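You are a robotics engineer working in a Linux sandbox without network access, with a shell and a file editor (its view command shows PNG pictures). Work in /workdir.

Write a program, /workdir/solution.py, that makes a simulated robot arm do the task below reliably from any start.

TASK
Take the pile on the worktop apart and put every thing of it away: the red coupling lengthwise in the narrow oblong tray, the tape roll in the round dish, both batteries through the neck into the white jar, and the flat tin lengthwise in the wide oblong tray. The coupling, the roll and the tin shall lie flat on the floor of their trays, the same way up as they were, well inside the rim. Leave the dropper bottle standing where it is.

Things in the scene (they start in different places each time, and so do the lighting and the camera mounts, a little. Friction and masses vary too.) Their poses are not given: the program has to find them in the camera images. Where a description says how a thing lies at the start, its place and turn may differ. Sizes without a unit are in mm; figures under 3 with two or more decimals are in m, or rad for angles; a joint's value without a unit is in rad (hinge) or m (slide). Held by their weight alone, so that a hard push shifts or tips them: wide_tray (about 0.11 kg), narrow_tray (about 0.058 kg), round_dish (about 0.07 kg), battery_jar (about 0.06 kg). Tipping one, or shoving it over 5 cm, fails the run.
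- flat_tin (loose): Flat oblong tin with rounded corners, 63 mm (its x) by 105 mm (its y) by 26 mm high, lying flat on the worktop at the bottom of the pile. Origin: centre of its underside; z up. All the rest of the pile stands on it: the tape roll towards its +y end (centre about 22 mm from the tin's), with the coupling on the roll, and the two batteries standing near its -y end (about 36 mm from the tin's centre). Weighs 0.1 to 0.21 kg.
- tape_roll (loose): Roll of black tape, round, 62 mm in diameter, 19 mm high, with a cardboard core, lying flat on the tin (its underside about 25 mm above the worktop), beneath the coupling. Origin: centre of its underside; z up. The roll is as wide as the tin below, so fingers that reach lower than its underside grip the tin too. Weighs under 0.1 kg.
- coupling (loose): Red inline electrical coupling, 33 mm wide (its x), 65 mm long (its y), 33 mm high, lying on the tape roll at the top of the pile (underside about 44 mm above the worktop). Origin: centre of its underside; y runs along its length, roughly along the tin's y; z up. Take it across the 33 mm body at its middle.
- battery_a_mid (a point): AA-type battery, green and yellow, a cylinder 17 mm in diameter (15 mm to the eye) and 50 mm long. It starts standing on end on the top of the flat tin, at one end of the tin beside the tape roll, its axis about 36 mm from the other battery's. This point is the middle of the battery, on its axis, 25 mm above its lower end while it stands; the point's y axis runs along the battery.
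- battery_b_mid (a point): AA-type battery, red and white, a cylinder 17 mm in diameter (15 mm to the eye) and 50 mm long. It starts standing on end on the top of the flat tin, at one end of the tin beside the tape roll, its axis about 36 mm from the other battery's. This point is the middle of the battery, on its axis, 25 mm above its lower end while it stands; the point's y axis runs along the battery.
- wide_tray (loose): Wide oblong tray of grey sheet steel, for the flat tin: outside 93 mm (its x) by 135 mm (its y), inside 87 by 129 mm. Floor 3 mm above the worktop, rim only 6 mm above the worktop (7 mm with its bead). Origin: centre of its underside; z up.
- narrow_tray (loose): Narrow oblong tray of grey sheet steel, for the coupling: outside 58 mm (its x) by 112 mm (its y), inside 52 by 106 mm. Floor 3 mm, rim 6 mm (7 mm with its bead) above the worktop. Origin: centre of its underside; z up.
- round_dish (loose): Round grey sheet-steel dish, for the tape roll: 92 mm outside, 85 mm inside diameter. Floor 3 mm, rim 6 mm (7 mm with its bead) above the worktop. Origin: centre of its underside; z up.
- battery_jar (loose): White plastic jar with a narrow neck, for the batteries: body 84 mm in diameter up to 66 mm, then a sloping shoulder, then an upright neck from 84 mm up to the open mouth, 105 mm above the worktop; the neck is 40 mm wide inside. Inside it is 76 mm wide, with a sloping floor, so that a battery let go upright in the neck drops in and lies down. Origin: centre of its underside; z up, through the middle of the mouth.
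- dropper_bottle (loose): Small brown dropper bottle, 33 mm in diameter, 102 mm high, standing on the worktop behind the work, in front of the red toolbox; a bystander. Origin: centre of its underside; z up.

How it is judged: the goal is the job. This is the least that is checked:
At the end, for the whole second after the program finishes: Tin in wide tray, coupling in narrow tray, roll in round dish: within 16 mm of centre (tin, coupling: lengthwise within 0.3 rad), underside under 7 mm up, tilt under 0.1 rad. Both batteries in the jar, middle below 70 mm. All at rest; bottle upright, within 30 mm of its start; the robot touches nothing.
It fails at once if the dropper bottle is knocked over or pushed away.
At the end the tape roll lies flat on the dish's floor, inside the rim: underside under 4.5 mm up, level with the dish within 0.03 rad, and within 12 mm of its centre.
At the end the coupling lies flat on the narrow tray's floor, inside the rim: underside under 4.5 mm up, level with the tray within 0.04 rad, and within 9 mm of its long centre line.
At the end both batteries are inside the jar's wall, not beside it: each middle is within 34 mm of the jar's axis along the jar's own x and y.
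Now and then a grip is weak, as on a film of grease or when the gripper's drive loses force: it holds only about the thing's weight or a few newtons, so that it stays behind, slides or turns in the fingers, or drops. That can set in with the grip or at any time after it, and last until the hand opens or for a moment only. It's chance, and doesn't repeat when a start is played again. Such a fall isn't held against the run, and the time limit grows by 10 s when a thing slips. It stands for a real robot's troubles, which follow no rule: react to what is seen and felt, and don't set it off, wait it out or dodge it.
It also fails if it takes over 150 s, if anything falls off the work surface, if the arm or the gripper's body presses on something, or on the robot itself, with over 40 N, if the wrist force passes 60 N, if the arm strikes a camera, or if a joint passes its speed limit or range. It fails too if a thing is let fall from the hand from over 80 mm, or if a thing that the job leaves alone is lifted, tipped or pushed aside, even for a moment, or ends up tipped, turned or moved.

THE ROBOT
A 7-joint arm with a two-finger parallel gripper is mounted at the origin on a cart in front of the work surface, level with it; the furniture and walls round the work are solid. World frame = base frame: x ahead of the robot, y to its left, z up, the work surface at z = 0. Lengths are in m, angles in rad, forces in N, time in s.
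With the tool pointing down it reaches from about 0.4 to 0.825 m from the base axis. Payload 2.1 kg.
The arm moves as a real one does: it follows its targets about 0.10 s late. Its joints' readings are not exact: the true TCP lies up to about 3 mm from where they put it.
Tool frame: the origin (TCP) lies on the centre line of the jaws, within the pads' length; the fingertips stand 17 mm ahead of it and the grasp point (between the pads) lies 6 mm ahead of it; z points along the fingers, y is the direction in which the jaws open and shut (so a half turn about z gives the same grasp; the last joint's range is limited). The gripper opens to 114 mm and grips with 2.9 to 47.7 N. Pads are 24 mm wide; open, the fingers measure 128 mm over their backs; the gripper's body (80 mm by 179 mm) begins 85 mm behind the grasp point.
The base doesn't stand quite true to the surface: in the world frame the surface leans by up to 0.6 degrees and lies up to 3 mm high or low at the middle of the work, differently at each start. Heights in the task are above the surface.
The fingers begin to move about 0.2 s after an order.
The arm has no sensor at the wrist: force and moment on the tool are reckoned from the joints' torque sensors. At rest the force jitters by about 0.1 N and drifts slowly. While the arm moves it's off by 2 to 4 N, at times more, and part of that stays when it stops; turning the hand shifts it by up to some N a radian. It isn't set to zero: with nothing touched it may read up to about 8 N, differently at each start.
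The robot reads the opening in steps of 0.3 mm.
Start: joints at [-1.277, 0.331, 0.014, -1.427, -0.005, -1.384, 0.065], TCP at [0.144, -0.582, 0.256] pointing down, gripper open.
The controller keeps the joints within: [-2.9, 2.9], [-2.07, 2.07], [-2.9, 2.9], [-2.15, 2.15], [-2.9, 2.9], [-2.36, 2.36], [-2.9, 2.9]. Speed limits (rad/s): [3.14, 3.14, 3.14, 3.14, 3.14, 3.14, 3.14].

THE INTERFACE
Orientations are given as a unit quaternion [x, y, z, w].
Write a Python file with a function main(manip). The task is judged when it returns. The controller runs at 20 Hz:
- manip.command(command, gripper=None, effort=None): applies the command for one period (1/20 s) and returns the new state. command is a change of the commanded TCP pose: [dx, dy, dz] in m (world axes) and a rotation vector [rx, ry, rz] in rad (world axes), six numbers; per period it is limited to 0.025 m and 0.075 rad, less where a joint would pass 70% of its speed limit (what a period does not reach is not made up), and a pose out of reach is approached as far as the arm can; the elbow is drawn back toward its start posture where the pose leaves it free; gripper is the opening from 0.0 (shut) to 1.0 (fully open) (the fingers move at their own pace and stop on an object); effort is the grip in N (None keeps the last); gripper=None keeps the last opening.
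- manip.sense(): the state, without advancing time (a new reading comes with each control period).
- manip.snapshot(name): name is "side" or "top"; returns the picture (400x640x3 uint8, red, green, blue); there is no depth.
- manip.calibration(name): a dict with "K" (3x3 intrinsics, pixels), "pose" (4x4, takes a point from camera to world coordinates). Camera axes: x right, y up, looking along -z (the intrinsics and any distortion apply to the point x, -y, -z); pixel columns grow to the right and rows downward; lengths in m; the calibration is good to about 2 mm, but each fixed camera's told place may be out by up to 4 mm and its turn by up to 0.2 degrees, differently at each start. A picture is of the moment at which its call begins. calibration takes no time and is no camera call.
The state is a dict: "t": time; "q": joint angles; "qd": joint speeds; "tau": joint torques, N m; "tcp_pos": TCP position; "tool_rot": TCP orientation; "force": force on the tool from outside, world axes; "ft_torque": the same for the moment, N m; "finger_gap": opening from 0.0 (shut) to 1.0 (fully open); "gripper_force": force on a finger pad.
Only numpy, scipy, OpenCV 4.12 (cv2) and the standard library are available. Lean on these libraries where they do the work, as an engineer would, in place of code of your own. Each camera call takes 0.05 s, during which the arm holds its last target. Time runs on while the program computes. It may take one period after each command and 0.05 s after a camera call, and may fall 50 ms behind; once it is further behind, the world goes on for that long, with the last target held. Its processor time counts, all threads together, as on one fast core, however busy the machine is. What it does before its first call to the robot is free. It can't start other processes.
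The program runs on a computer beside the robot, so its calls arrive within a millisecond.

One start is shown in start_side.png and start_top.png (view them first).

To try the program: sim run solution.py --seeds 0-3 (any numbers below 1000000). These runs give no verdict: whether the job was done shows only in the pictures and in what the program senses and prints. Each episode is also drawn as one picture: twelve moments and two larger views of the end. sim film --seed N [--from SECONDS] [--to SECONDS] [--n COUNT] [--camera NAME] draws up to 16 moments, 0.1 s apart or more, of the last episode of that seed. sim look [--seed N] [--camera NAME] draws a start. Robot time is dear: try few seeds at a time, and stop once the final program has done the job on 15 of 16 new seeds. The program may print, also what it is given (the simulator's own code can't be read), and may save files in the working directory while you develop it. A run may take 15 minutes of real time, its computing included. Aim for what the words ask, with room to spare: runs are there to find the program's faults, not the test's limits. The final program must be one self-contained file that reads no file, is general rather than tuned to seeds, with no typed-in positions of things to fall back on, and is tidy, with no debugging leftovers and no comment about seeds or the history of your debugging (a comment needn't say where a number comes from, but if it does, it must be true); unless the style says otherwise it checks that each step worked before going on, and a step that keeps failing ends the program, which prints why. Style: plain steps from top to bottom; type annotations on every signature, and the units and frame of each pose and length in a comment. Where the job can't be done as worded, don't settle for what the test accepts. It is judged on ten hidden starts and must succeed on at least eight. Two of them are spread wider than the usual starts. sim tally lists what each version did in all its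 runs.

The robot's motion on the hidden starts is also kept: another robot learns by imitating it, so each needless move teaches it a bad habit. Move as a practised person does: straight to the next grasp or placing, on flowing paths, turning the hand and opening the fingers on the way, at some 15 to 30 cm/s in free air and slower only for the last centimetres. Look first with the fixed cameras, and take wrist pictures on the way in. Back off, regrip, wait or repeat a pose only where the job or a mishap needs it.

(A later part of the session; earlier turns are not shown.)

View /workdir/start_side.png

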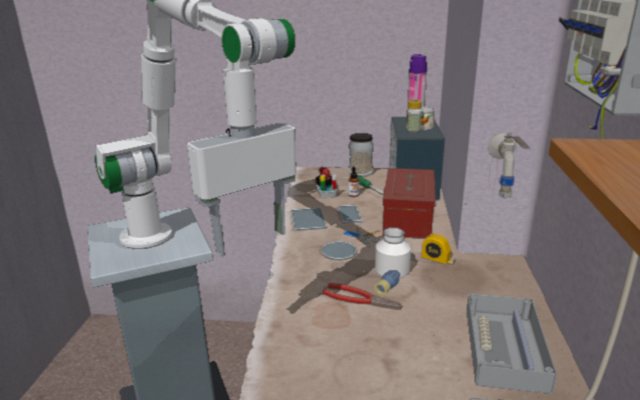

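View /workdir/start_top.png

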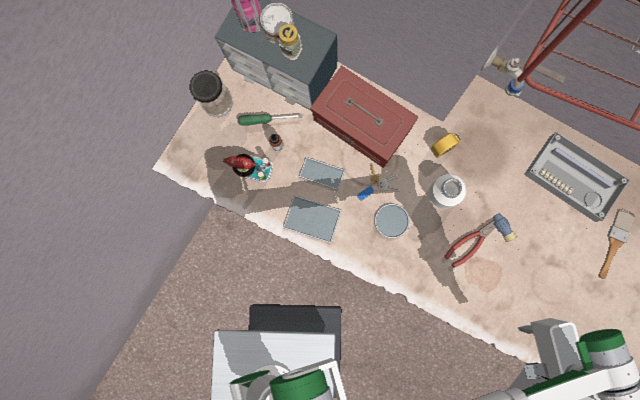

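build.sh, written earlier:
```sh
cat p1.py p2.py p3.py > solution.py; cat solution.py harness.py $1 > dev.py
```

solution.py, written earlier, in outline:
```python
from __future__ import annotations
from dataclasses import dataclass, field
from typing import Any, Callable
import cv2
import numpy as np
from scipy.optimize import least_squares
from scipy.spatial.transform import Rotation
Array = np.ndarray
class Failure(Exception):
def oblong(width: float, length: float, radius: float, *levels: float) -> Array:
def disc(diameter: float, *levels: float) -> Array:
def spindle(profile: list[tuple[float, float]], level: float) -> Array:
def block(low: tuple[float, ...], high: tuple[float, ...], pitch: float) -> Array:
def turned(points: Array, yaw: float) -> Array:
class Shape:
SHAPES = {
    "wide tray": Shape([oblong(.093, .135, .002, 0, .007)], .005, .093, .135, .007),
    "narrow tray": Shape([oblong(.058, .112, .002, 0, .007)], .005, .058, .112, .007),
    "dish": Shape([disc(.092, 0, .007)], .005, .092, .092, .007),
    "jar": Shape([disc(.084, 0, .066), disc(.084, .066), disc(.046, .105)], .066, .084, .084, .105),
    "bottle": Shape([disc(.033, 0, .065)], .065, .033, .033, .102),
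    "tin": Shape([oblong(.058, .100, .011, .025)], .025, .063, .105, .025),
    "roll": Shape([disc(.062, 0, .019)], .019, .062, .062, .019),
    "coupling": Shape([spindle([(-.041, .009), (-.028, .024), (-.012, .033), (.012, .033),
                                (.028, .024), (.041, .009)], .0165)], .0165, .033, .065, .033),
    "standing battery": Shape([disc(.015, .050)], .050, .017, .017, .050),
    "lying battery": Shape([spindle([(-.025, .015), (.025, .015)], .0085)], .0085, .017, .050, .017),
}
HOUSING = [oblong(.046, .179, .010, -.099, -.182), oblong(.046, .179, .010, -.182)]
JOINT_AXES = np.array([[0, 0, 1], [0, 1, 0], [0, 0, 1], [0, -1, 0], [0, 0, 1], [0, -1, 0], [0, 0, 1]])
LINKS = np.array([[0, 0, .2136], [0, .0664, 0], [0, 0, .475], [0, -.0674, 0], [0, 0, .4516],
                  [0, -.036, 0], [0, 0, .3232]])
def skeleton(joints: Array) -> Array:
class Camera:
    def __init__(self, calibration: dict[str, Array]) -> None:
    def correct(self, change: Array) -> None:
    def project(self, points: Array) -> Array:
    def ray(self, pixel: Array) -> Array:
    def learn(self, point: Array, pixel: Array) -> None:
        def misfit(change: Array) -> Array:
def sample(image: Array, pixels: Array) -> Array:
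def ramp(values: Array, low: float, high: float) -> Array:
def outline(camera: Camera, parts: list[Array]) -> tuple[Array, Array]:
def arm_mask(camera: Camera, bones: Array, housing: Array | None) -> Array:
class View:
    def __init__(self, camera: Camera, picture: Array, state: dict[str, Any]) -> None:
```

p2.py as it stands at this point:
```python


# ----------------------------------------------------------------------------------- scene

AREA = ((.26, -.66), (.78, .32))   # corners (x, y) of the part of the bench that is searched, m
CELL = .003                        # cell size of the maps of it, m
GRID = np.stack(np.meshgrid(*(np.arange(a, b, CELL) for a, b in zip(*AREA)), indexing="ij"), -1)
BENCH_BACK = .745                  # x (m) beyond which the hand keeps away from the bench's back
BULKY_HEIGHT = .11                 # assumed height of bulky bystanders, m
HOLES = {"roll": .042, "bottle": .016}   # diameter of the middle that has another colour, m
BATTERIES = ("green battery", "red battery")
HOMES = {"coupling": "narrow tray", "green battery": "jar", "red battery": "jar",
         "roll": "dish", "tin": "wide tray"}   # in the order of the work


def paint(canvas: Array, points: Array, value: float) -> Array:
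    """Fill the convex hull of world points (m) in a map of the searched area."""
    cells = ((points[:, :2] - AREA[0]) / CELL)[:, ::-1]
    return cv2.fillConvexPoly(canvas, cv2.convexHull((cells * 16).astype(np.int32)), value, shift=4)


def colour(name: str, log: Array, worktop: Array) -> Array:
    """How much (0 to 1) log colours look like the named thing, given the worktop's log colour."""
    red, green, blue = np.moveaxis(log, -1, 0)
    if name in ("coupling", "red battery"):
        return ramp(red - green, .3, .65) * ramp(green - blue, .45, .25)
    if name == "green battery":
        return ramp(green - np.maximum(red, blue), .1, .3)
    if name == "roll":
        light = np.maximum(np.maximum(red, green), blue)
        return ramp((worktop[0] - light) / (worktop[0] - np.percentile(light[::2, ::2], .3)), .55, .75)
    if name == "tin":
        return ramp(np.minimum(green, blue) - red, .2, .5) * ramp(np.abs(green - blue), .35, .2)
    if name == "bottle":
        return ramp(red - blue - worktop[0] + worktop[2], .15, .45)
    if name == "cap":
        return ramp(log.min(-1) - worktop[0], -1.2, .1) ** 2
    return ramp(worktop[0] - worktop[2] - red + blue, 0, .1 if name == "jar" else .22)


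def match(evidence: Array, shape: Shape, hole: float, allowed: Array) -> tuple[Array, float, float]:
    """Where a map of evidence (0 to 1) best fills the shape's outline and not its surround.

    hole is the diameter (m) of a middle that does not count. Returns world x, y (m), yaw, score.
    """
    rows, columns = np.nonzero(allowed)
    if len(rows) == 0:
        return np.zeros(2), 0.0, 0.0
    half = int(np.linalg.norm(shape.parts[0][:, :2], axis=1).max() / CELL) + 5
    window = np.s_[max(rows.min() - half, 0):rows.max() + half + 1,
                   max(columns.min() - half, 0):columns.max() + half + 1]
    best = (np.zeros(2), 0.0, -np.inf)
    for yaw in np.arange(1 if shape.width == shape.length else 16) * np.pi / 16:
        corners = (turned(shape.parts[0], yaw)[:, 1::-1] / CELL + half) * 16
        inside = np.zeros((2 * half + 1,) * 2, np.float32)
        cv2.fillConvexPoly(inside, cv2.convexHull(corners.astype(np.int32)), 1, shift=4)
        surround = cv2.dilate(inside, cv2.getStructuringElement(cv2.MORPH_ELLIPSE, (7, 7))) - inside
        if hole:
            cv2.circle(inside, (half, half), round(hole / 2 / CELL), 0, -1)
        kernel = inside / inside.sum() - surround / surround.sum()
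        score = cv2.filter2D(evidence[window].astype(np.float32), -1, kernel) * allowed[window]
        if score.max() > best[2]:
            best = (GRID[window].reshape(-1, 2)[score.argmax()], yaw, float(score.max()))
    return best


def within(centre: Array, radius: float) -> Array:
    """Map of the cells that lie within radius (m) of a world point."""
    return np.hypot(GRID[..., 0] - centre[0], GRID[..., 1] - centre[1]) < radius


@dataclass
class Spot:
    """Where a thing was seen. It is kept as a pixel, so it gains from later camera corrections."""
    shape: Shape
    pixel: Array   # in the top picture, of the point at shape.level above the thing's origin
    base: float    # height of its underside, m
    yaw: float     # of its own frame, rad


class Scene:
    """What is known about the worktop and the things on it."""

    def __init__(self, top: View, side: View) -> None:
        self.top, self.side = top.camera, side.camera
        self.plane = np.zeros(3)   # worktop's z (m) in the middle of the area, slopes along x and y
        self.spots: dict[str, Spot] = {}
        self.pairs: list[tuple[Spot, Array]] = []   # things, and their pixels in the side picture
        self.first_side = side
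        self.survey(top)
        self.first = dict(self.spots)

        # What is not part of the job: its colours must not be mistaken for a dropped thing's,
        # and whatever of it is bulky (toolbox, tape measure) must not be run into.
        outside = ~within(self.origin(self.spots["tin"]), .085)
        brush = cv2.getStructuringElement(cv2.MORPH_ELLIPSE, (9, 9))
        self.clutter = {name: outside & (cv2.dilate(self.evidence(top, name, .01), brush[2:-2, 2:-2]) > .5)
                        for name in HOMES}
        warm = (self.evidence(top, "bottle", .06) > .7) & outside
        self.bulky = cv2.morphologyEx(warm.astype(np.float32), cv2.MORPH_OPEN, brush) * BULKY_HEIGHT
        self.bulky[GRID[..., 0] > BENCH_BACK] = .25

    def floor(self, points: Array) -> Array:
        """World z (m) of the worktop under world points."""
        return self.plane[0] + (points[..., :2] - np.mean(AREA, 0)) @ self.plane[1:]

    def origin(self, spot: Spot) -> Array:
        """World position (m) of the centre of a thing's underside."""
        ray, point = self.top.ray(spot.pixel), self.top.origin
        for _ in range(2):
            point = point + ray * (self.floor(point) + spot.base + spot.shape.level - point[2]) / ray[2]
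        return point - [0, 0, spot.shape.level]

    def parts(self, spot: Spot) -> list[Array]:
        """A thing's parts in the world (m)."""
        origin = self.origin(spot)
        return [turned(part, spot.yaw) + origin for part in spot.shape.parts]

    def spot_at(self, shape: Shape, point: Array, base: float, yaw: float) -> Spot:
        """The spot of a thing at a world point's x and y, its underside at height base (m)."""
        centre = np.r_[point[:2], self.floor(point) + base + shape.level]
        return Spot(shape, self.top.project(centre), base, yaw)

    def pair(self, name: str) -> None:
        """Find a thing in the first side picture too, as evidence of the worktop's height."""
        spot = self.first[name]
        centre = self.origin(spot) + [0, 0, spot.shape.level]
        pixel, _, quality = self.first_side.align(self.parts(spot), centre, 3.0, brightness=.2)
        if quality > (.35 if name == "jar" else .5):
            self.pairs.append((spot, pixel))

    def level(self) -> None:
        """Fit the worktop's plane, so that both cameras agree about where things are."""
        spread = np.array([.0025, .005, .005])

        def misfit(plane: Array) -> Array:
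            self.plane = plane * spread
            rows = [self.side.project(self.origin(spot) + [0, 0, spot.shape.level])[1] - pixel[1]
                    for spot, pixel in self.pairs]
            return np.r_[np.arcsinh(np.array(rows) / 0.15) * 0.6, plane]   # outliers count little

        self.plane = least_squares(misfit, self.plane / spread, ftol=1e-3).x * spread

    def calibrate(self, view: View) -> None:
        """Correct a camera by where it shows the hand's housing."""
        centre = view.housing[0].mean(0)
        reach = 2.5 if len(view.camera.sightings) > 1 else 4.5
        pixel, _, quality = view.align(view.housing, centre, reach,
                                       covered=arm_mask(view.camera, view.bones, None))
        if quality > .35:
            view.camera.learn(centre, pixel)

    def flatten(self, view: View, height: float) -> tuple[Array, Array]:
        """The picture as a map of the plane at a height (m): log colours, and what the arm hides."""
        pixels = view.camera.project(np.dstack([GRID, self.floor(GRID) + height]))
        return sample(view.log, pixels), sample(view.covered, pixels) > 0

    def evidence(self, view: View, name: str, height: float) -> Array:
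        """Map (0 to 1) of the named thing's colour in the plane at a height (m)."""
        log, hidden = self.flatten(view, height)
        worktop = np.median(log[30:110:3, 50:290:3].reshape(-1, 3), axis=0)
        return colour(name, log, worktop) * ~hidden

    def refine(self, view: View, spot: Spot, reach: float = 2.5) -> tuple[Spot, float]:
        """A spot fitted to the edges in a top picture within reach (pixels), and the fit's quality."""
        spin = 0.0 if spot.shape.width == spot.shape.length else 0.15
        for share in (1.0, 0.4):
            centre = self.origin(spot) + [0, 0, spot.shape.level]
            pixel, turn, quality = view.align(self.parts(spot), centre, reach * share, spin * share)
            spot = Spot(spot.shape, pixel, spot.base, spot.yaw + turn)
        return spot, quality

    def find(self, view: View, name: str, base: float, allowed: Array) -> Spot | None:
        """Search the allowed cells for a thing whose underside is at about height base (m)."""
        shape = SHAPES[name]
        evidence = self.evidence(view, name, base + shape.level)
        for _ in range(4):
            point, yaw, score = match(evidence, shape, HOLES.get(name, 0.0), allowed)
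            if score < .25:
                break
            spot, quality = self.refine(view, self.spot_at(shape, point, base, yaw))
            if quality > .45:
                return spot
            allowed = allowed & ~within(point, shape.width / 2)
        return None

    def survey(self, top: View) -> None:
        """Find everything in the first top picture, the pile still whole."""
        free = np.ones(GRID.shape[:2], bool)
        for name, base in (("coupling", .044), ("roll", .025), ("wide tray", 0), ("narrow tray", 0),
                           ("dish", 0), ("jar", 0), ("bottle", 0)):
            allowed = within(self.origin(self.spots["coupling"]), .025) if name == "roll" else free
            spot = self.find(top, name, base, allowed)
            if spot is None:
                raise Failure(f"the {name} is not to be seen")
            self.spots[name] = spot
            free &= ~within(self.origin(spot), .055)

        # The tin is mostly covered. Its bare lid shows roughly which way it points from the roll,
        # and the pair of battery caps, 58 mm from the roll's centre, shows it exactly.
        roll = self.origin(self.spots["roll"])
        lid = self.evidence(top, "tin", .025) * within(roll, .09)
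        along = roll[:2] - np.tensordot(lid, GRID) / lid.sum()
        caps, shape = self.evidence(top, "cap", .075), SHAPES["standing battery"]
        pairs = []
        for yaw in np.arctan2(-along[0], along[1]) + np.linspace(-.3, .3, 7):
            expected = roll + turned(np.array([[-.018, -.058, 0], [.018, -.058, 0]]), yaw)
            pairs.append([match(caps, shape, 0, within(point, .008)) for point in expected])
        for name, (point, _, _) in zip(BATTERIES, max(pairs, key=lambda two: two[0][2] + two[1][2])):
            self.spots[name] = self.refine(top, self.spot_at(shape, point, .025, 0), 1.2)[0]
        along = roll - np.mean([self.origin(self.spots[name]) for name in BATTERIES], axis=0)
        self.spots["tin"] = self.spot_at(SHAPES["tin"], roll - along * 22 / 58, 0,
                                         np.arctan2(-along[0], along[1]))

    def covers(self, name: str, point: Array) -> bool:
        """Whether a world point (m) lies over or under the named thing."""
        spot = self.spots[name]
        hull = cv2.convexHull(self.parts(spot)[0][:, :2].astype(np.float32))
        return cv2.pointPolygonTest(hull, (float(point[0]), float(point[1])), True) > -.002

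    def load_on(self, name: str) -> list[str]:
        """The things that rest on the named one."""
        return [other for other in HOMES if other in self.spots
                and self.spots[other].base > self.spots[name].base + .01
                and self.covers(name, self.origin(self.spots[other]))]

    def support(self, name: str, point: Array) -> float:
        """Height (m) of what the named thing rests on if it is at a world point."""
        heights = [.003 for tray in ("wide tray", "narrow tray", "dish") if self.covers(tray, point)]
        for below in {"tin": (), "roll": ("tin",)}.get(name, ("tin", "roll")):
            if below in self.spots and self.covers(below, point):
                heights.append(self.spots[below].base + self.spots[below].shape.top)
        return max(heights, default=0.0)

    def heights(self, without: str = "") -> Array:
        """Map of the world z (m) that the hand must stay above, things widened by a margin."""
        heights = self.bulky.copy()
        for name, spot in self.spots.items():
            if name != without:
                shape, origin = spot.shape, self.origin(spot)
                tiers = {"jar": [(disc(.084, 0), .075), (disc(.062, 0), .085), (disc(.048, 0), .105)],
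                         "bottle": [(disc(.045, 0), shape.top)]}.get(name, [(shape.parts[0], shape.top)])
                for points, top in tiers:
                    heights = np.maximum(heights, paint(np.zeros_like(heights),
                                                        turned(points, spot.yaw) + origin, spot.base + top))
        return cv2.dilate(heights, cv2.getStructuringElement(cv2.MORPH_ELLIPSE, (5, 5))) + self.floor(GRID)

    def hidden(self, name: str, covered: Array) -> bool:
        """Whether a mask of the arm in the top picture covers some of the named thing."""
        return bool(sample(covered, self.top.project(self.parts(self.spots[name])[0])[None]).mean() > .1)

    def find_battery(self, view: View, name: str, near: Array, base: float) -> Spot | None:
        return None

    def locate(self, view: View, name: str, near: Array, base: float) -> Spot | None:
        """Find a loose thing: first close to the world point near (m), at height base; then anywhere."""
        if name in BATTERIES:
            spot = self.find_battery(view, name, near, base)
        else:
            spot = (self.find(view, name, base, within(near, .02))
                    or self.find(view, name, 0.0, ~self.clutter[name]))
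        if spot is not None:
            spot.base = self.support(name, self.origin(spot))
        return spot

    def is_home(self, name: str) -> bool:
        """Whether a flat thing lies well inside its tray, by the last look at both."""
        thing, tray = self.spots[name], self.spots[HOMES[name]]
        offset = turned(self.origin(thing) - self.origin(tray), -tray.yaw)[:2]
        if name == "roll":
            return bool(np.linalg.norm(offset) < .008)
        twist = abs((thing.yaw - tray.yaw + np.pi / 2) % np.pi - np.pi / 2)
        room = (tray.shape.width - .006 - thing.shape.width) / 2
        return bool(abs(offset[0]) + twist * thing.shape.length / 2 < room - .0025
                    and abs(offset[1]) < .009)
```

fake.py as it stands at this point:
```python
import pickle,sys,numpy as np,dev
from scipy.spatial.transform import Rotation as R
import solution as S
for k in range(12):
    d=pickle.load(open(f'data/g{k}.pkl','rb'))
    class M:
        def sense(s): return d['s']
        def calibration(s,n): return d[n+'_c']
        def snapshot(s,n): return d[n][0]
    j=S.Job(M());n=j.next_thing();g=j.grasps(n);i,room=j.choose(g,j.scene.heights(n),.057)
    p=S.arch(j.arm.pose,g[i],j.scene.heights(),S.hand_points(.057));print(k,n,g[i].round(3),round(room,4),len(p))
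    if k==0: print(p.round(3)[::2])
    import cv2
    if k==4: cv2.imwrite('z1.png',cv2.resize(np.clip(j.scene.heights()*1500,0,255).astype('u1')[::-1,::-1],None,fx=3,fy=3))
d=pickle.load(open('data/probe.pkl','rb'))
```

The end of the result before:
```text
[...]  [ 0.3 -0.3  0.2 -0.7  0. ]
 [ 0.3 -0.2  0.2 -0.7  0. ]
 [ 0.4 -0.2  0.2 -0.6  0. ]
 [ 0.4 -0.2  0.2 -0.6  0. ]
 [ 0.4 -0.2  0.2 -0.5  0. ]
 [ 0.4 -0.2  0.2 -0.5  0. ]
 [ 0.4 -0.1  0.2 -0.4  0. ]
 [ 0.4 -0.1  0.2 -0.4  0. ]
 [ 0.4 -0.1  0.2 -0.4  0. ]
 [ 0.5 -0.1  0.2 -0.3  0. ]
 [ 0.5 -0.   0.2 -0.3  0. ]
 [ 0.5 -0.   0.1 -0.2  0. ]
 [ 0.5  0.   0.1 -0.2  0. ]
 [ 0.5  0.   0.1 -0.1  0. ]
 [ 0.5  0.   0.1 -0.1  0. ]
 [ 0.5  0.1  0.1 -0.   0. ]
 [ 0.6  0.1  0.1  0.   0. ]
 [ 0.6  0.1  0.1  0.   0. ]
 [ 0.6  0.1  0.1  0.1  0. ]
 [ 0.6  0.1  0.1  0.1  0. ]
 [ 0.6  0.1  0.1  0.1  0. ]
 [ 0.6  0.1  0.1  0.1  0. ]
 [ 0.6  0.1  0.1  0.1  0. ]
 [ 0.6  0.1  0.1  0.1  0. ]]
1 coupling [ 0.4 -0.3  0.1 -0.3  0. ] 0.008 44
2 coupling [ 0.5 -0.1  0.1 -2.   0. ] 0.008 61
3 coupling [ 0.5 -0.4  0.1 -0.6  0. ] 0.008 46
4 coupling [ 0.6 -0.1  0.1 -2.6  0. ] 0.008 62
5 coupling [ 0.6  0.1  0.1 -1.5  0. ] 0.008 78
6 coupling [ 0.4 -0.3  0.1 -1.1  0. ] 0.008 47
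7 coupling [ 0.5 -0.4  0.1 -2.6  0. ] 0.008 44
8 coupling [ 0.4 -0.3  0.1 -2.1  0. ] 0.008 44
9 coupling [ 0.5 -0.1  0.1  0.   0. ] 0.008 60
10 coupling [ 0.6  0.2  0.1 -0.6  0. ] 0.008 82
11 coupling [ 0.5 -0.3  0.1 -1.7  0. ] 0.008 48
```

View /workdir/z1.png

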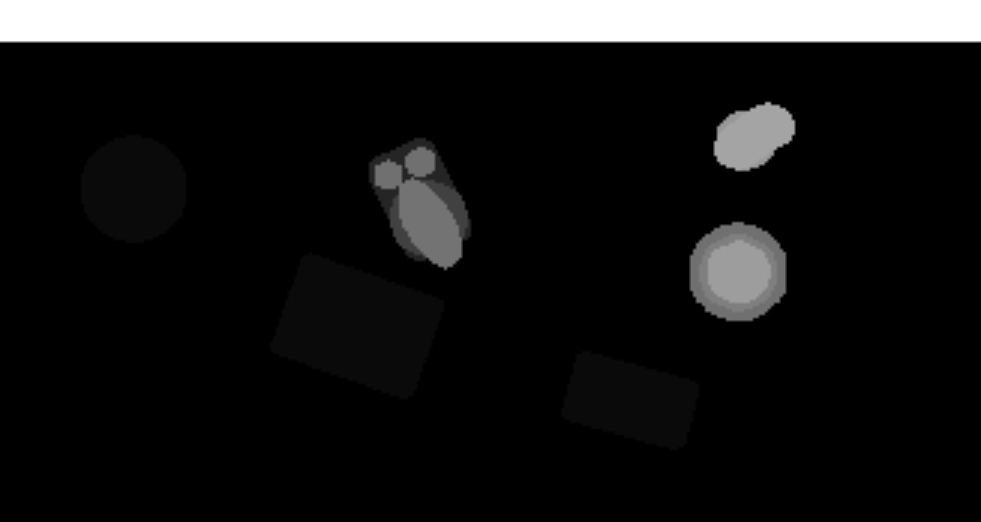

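```bash
cd /workdir; python3 - <<'E'
s=open('p2.py').read()
s=s.replace('''    if name == "bottle":
        return ramp(red - blue - worktop[0] + worktop[2], .15, .45)
''','''    if name == "bottle":   # brown glass round a black cap
        return np.maximum(ramp(red - green - worktop[0] + worktop[1], .1, .3), colour("roll", log, worktop))
    if name == "bulky":    # red or yellow
        return ramp(red - blue - worktop[0] + worktop[2], .15, .25)
''').replace('self.evidence(top, "bottle", .06) > .7','self.evidence(top, "bulky", .06) > .5')
s=s.replace('''HOLES = {"roll": .042, "bottle": .016}   # diameter of the middle that has another colour, m\n''','').replace('HOLES.get(name, 0.0)','.042 if name == "roll" else 0.0')
s=s.replace('''            if quality > .45:
                return spot''','''            if quality > (.35 if name == "bottle" else .45):
                return spot''')
open('p2.py','w').write(s)
E
sh build.sh; cat > fake.py <<'E'
import pickle,sys,numpy as np,cv2
import solution as S
T=[]
om=S.match
def m(e,sh,h,a):
    r=om(e,sh,h,a)
    if sh is S.SHAPES['bottle']: print(np.round(r[0],3),round(r[2],2),'second',round(om(e,sh,h,a&~S.within(r[0],.04))[2],2))
    return r
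S.match=m
for k in range(12):
    d=pickle.load(open(f'data/g{k}.pkl','rb'))
    class M:
        def sense(s): return d['s']
        def calibration(s,n): return d[n+'_c']
        def snapshot(s,n): return d[n][0]
    j=S.Job(M());v=j.view('top');im=np.exp(j.scene.flatten(v,.06)[0])-15
    im=im*.6;im[...,2]+=j.scene.heights()*1400
    T.append(cv2.resize(np.clip(im,0,255).astype('u1')[::-1,::-1,::-1],None,fx=1.8,fy=1.8))
cv2.imwrite('z1.png',np.vstack([np.hstack(T[i:i+3]) for i in range(0,12,3)]))
E
python3 fake.py
```

View /workdir/z1.png

```text
[0.662 0.021] 0.86 second 0.45
[ 0.575 -0.147] 0.79 second 0.46
[ 0.626 -0.138] 0.79 second 0.45
[ 0.575 -0.114] 0.8 second 0.45
[ 0.665 -0.063] 0.76 second 0.48
[ 0.626 -0.126] 0.77 second 0.45
[ 0.779 -0.66 ] 0.73 second 0.68
[ 0.656 -0.096] 0.68 second 0.66
[ 0.578 -0.177] 0.83 second 0.49
[ 0.632 -0.063] 0.76 second 0.45
[ 0.638 -0.129] 0.74 second 0.59
[ 0.668 -0.027] 0.79 second 0.46
[ 0.644 -0.072] 0.69 second 0.45
```

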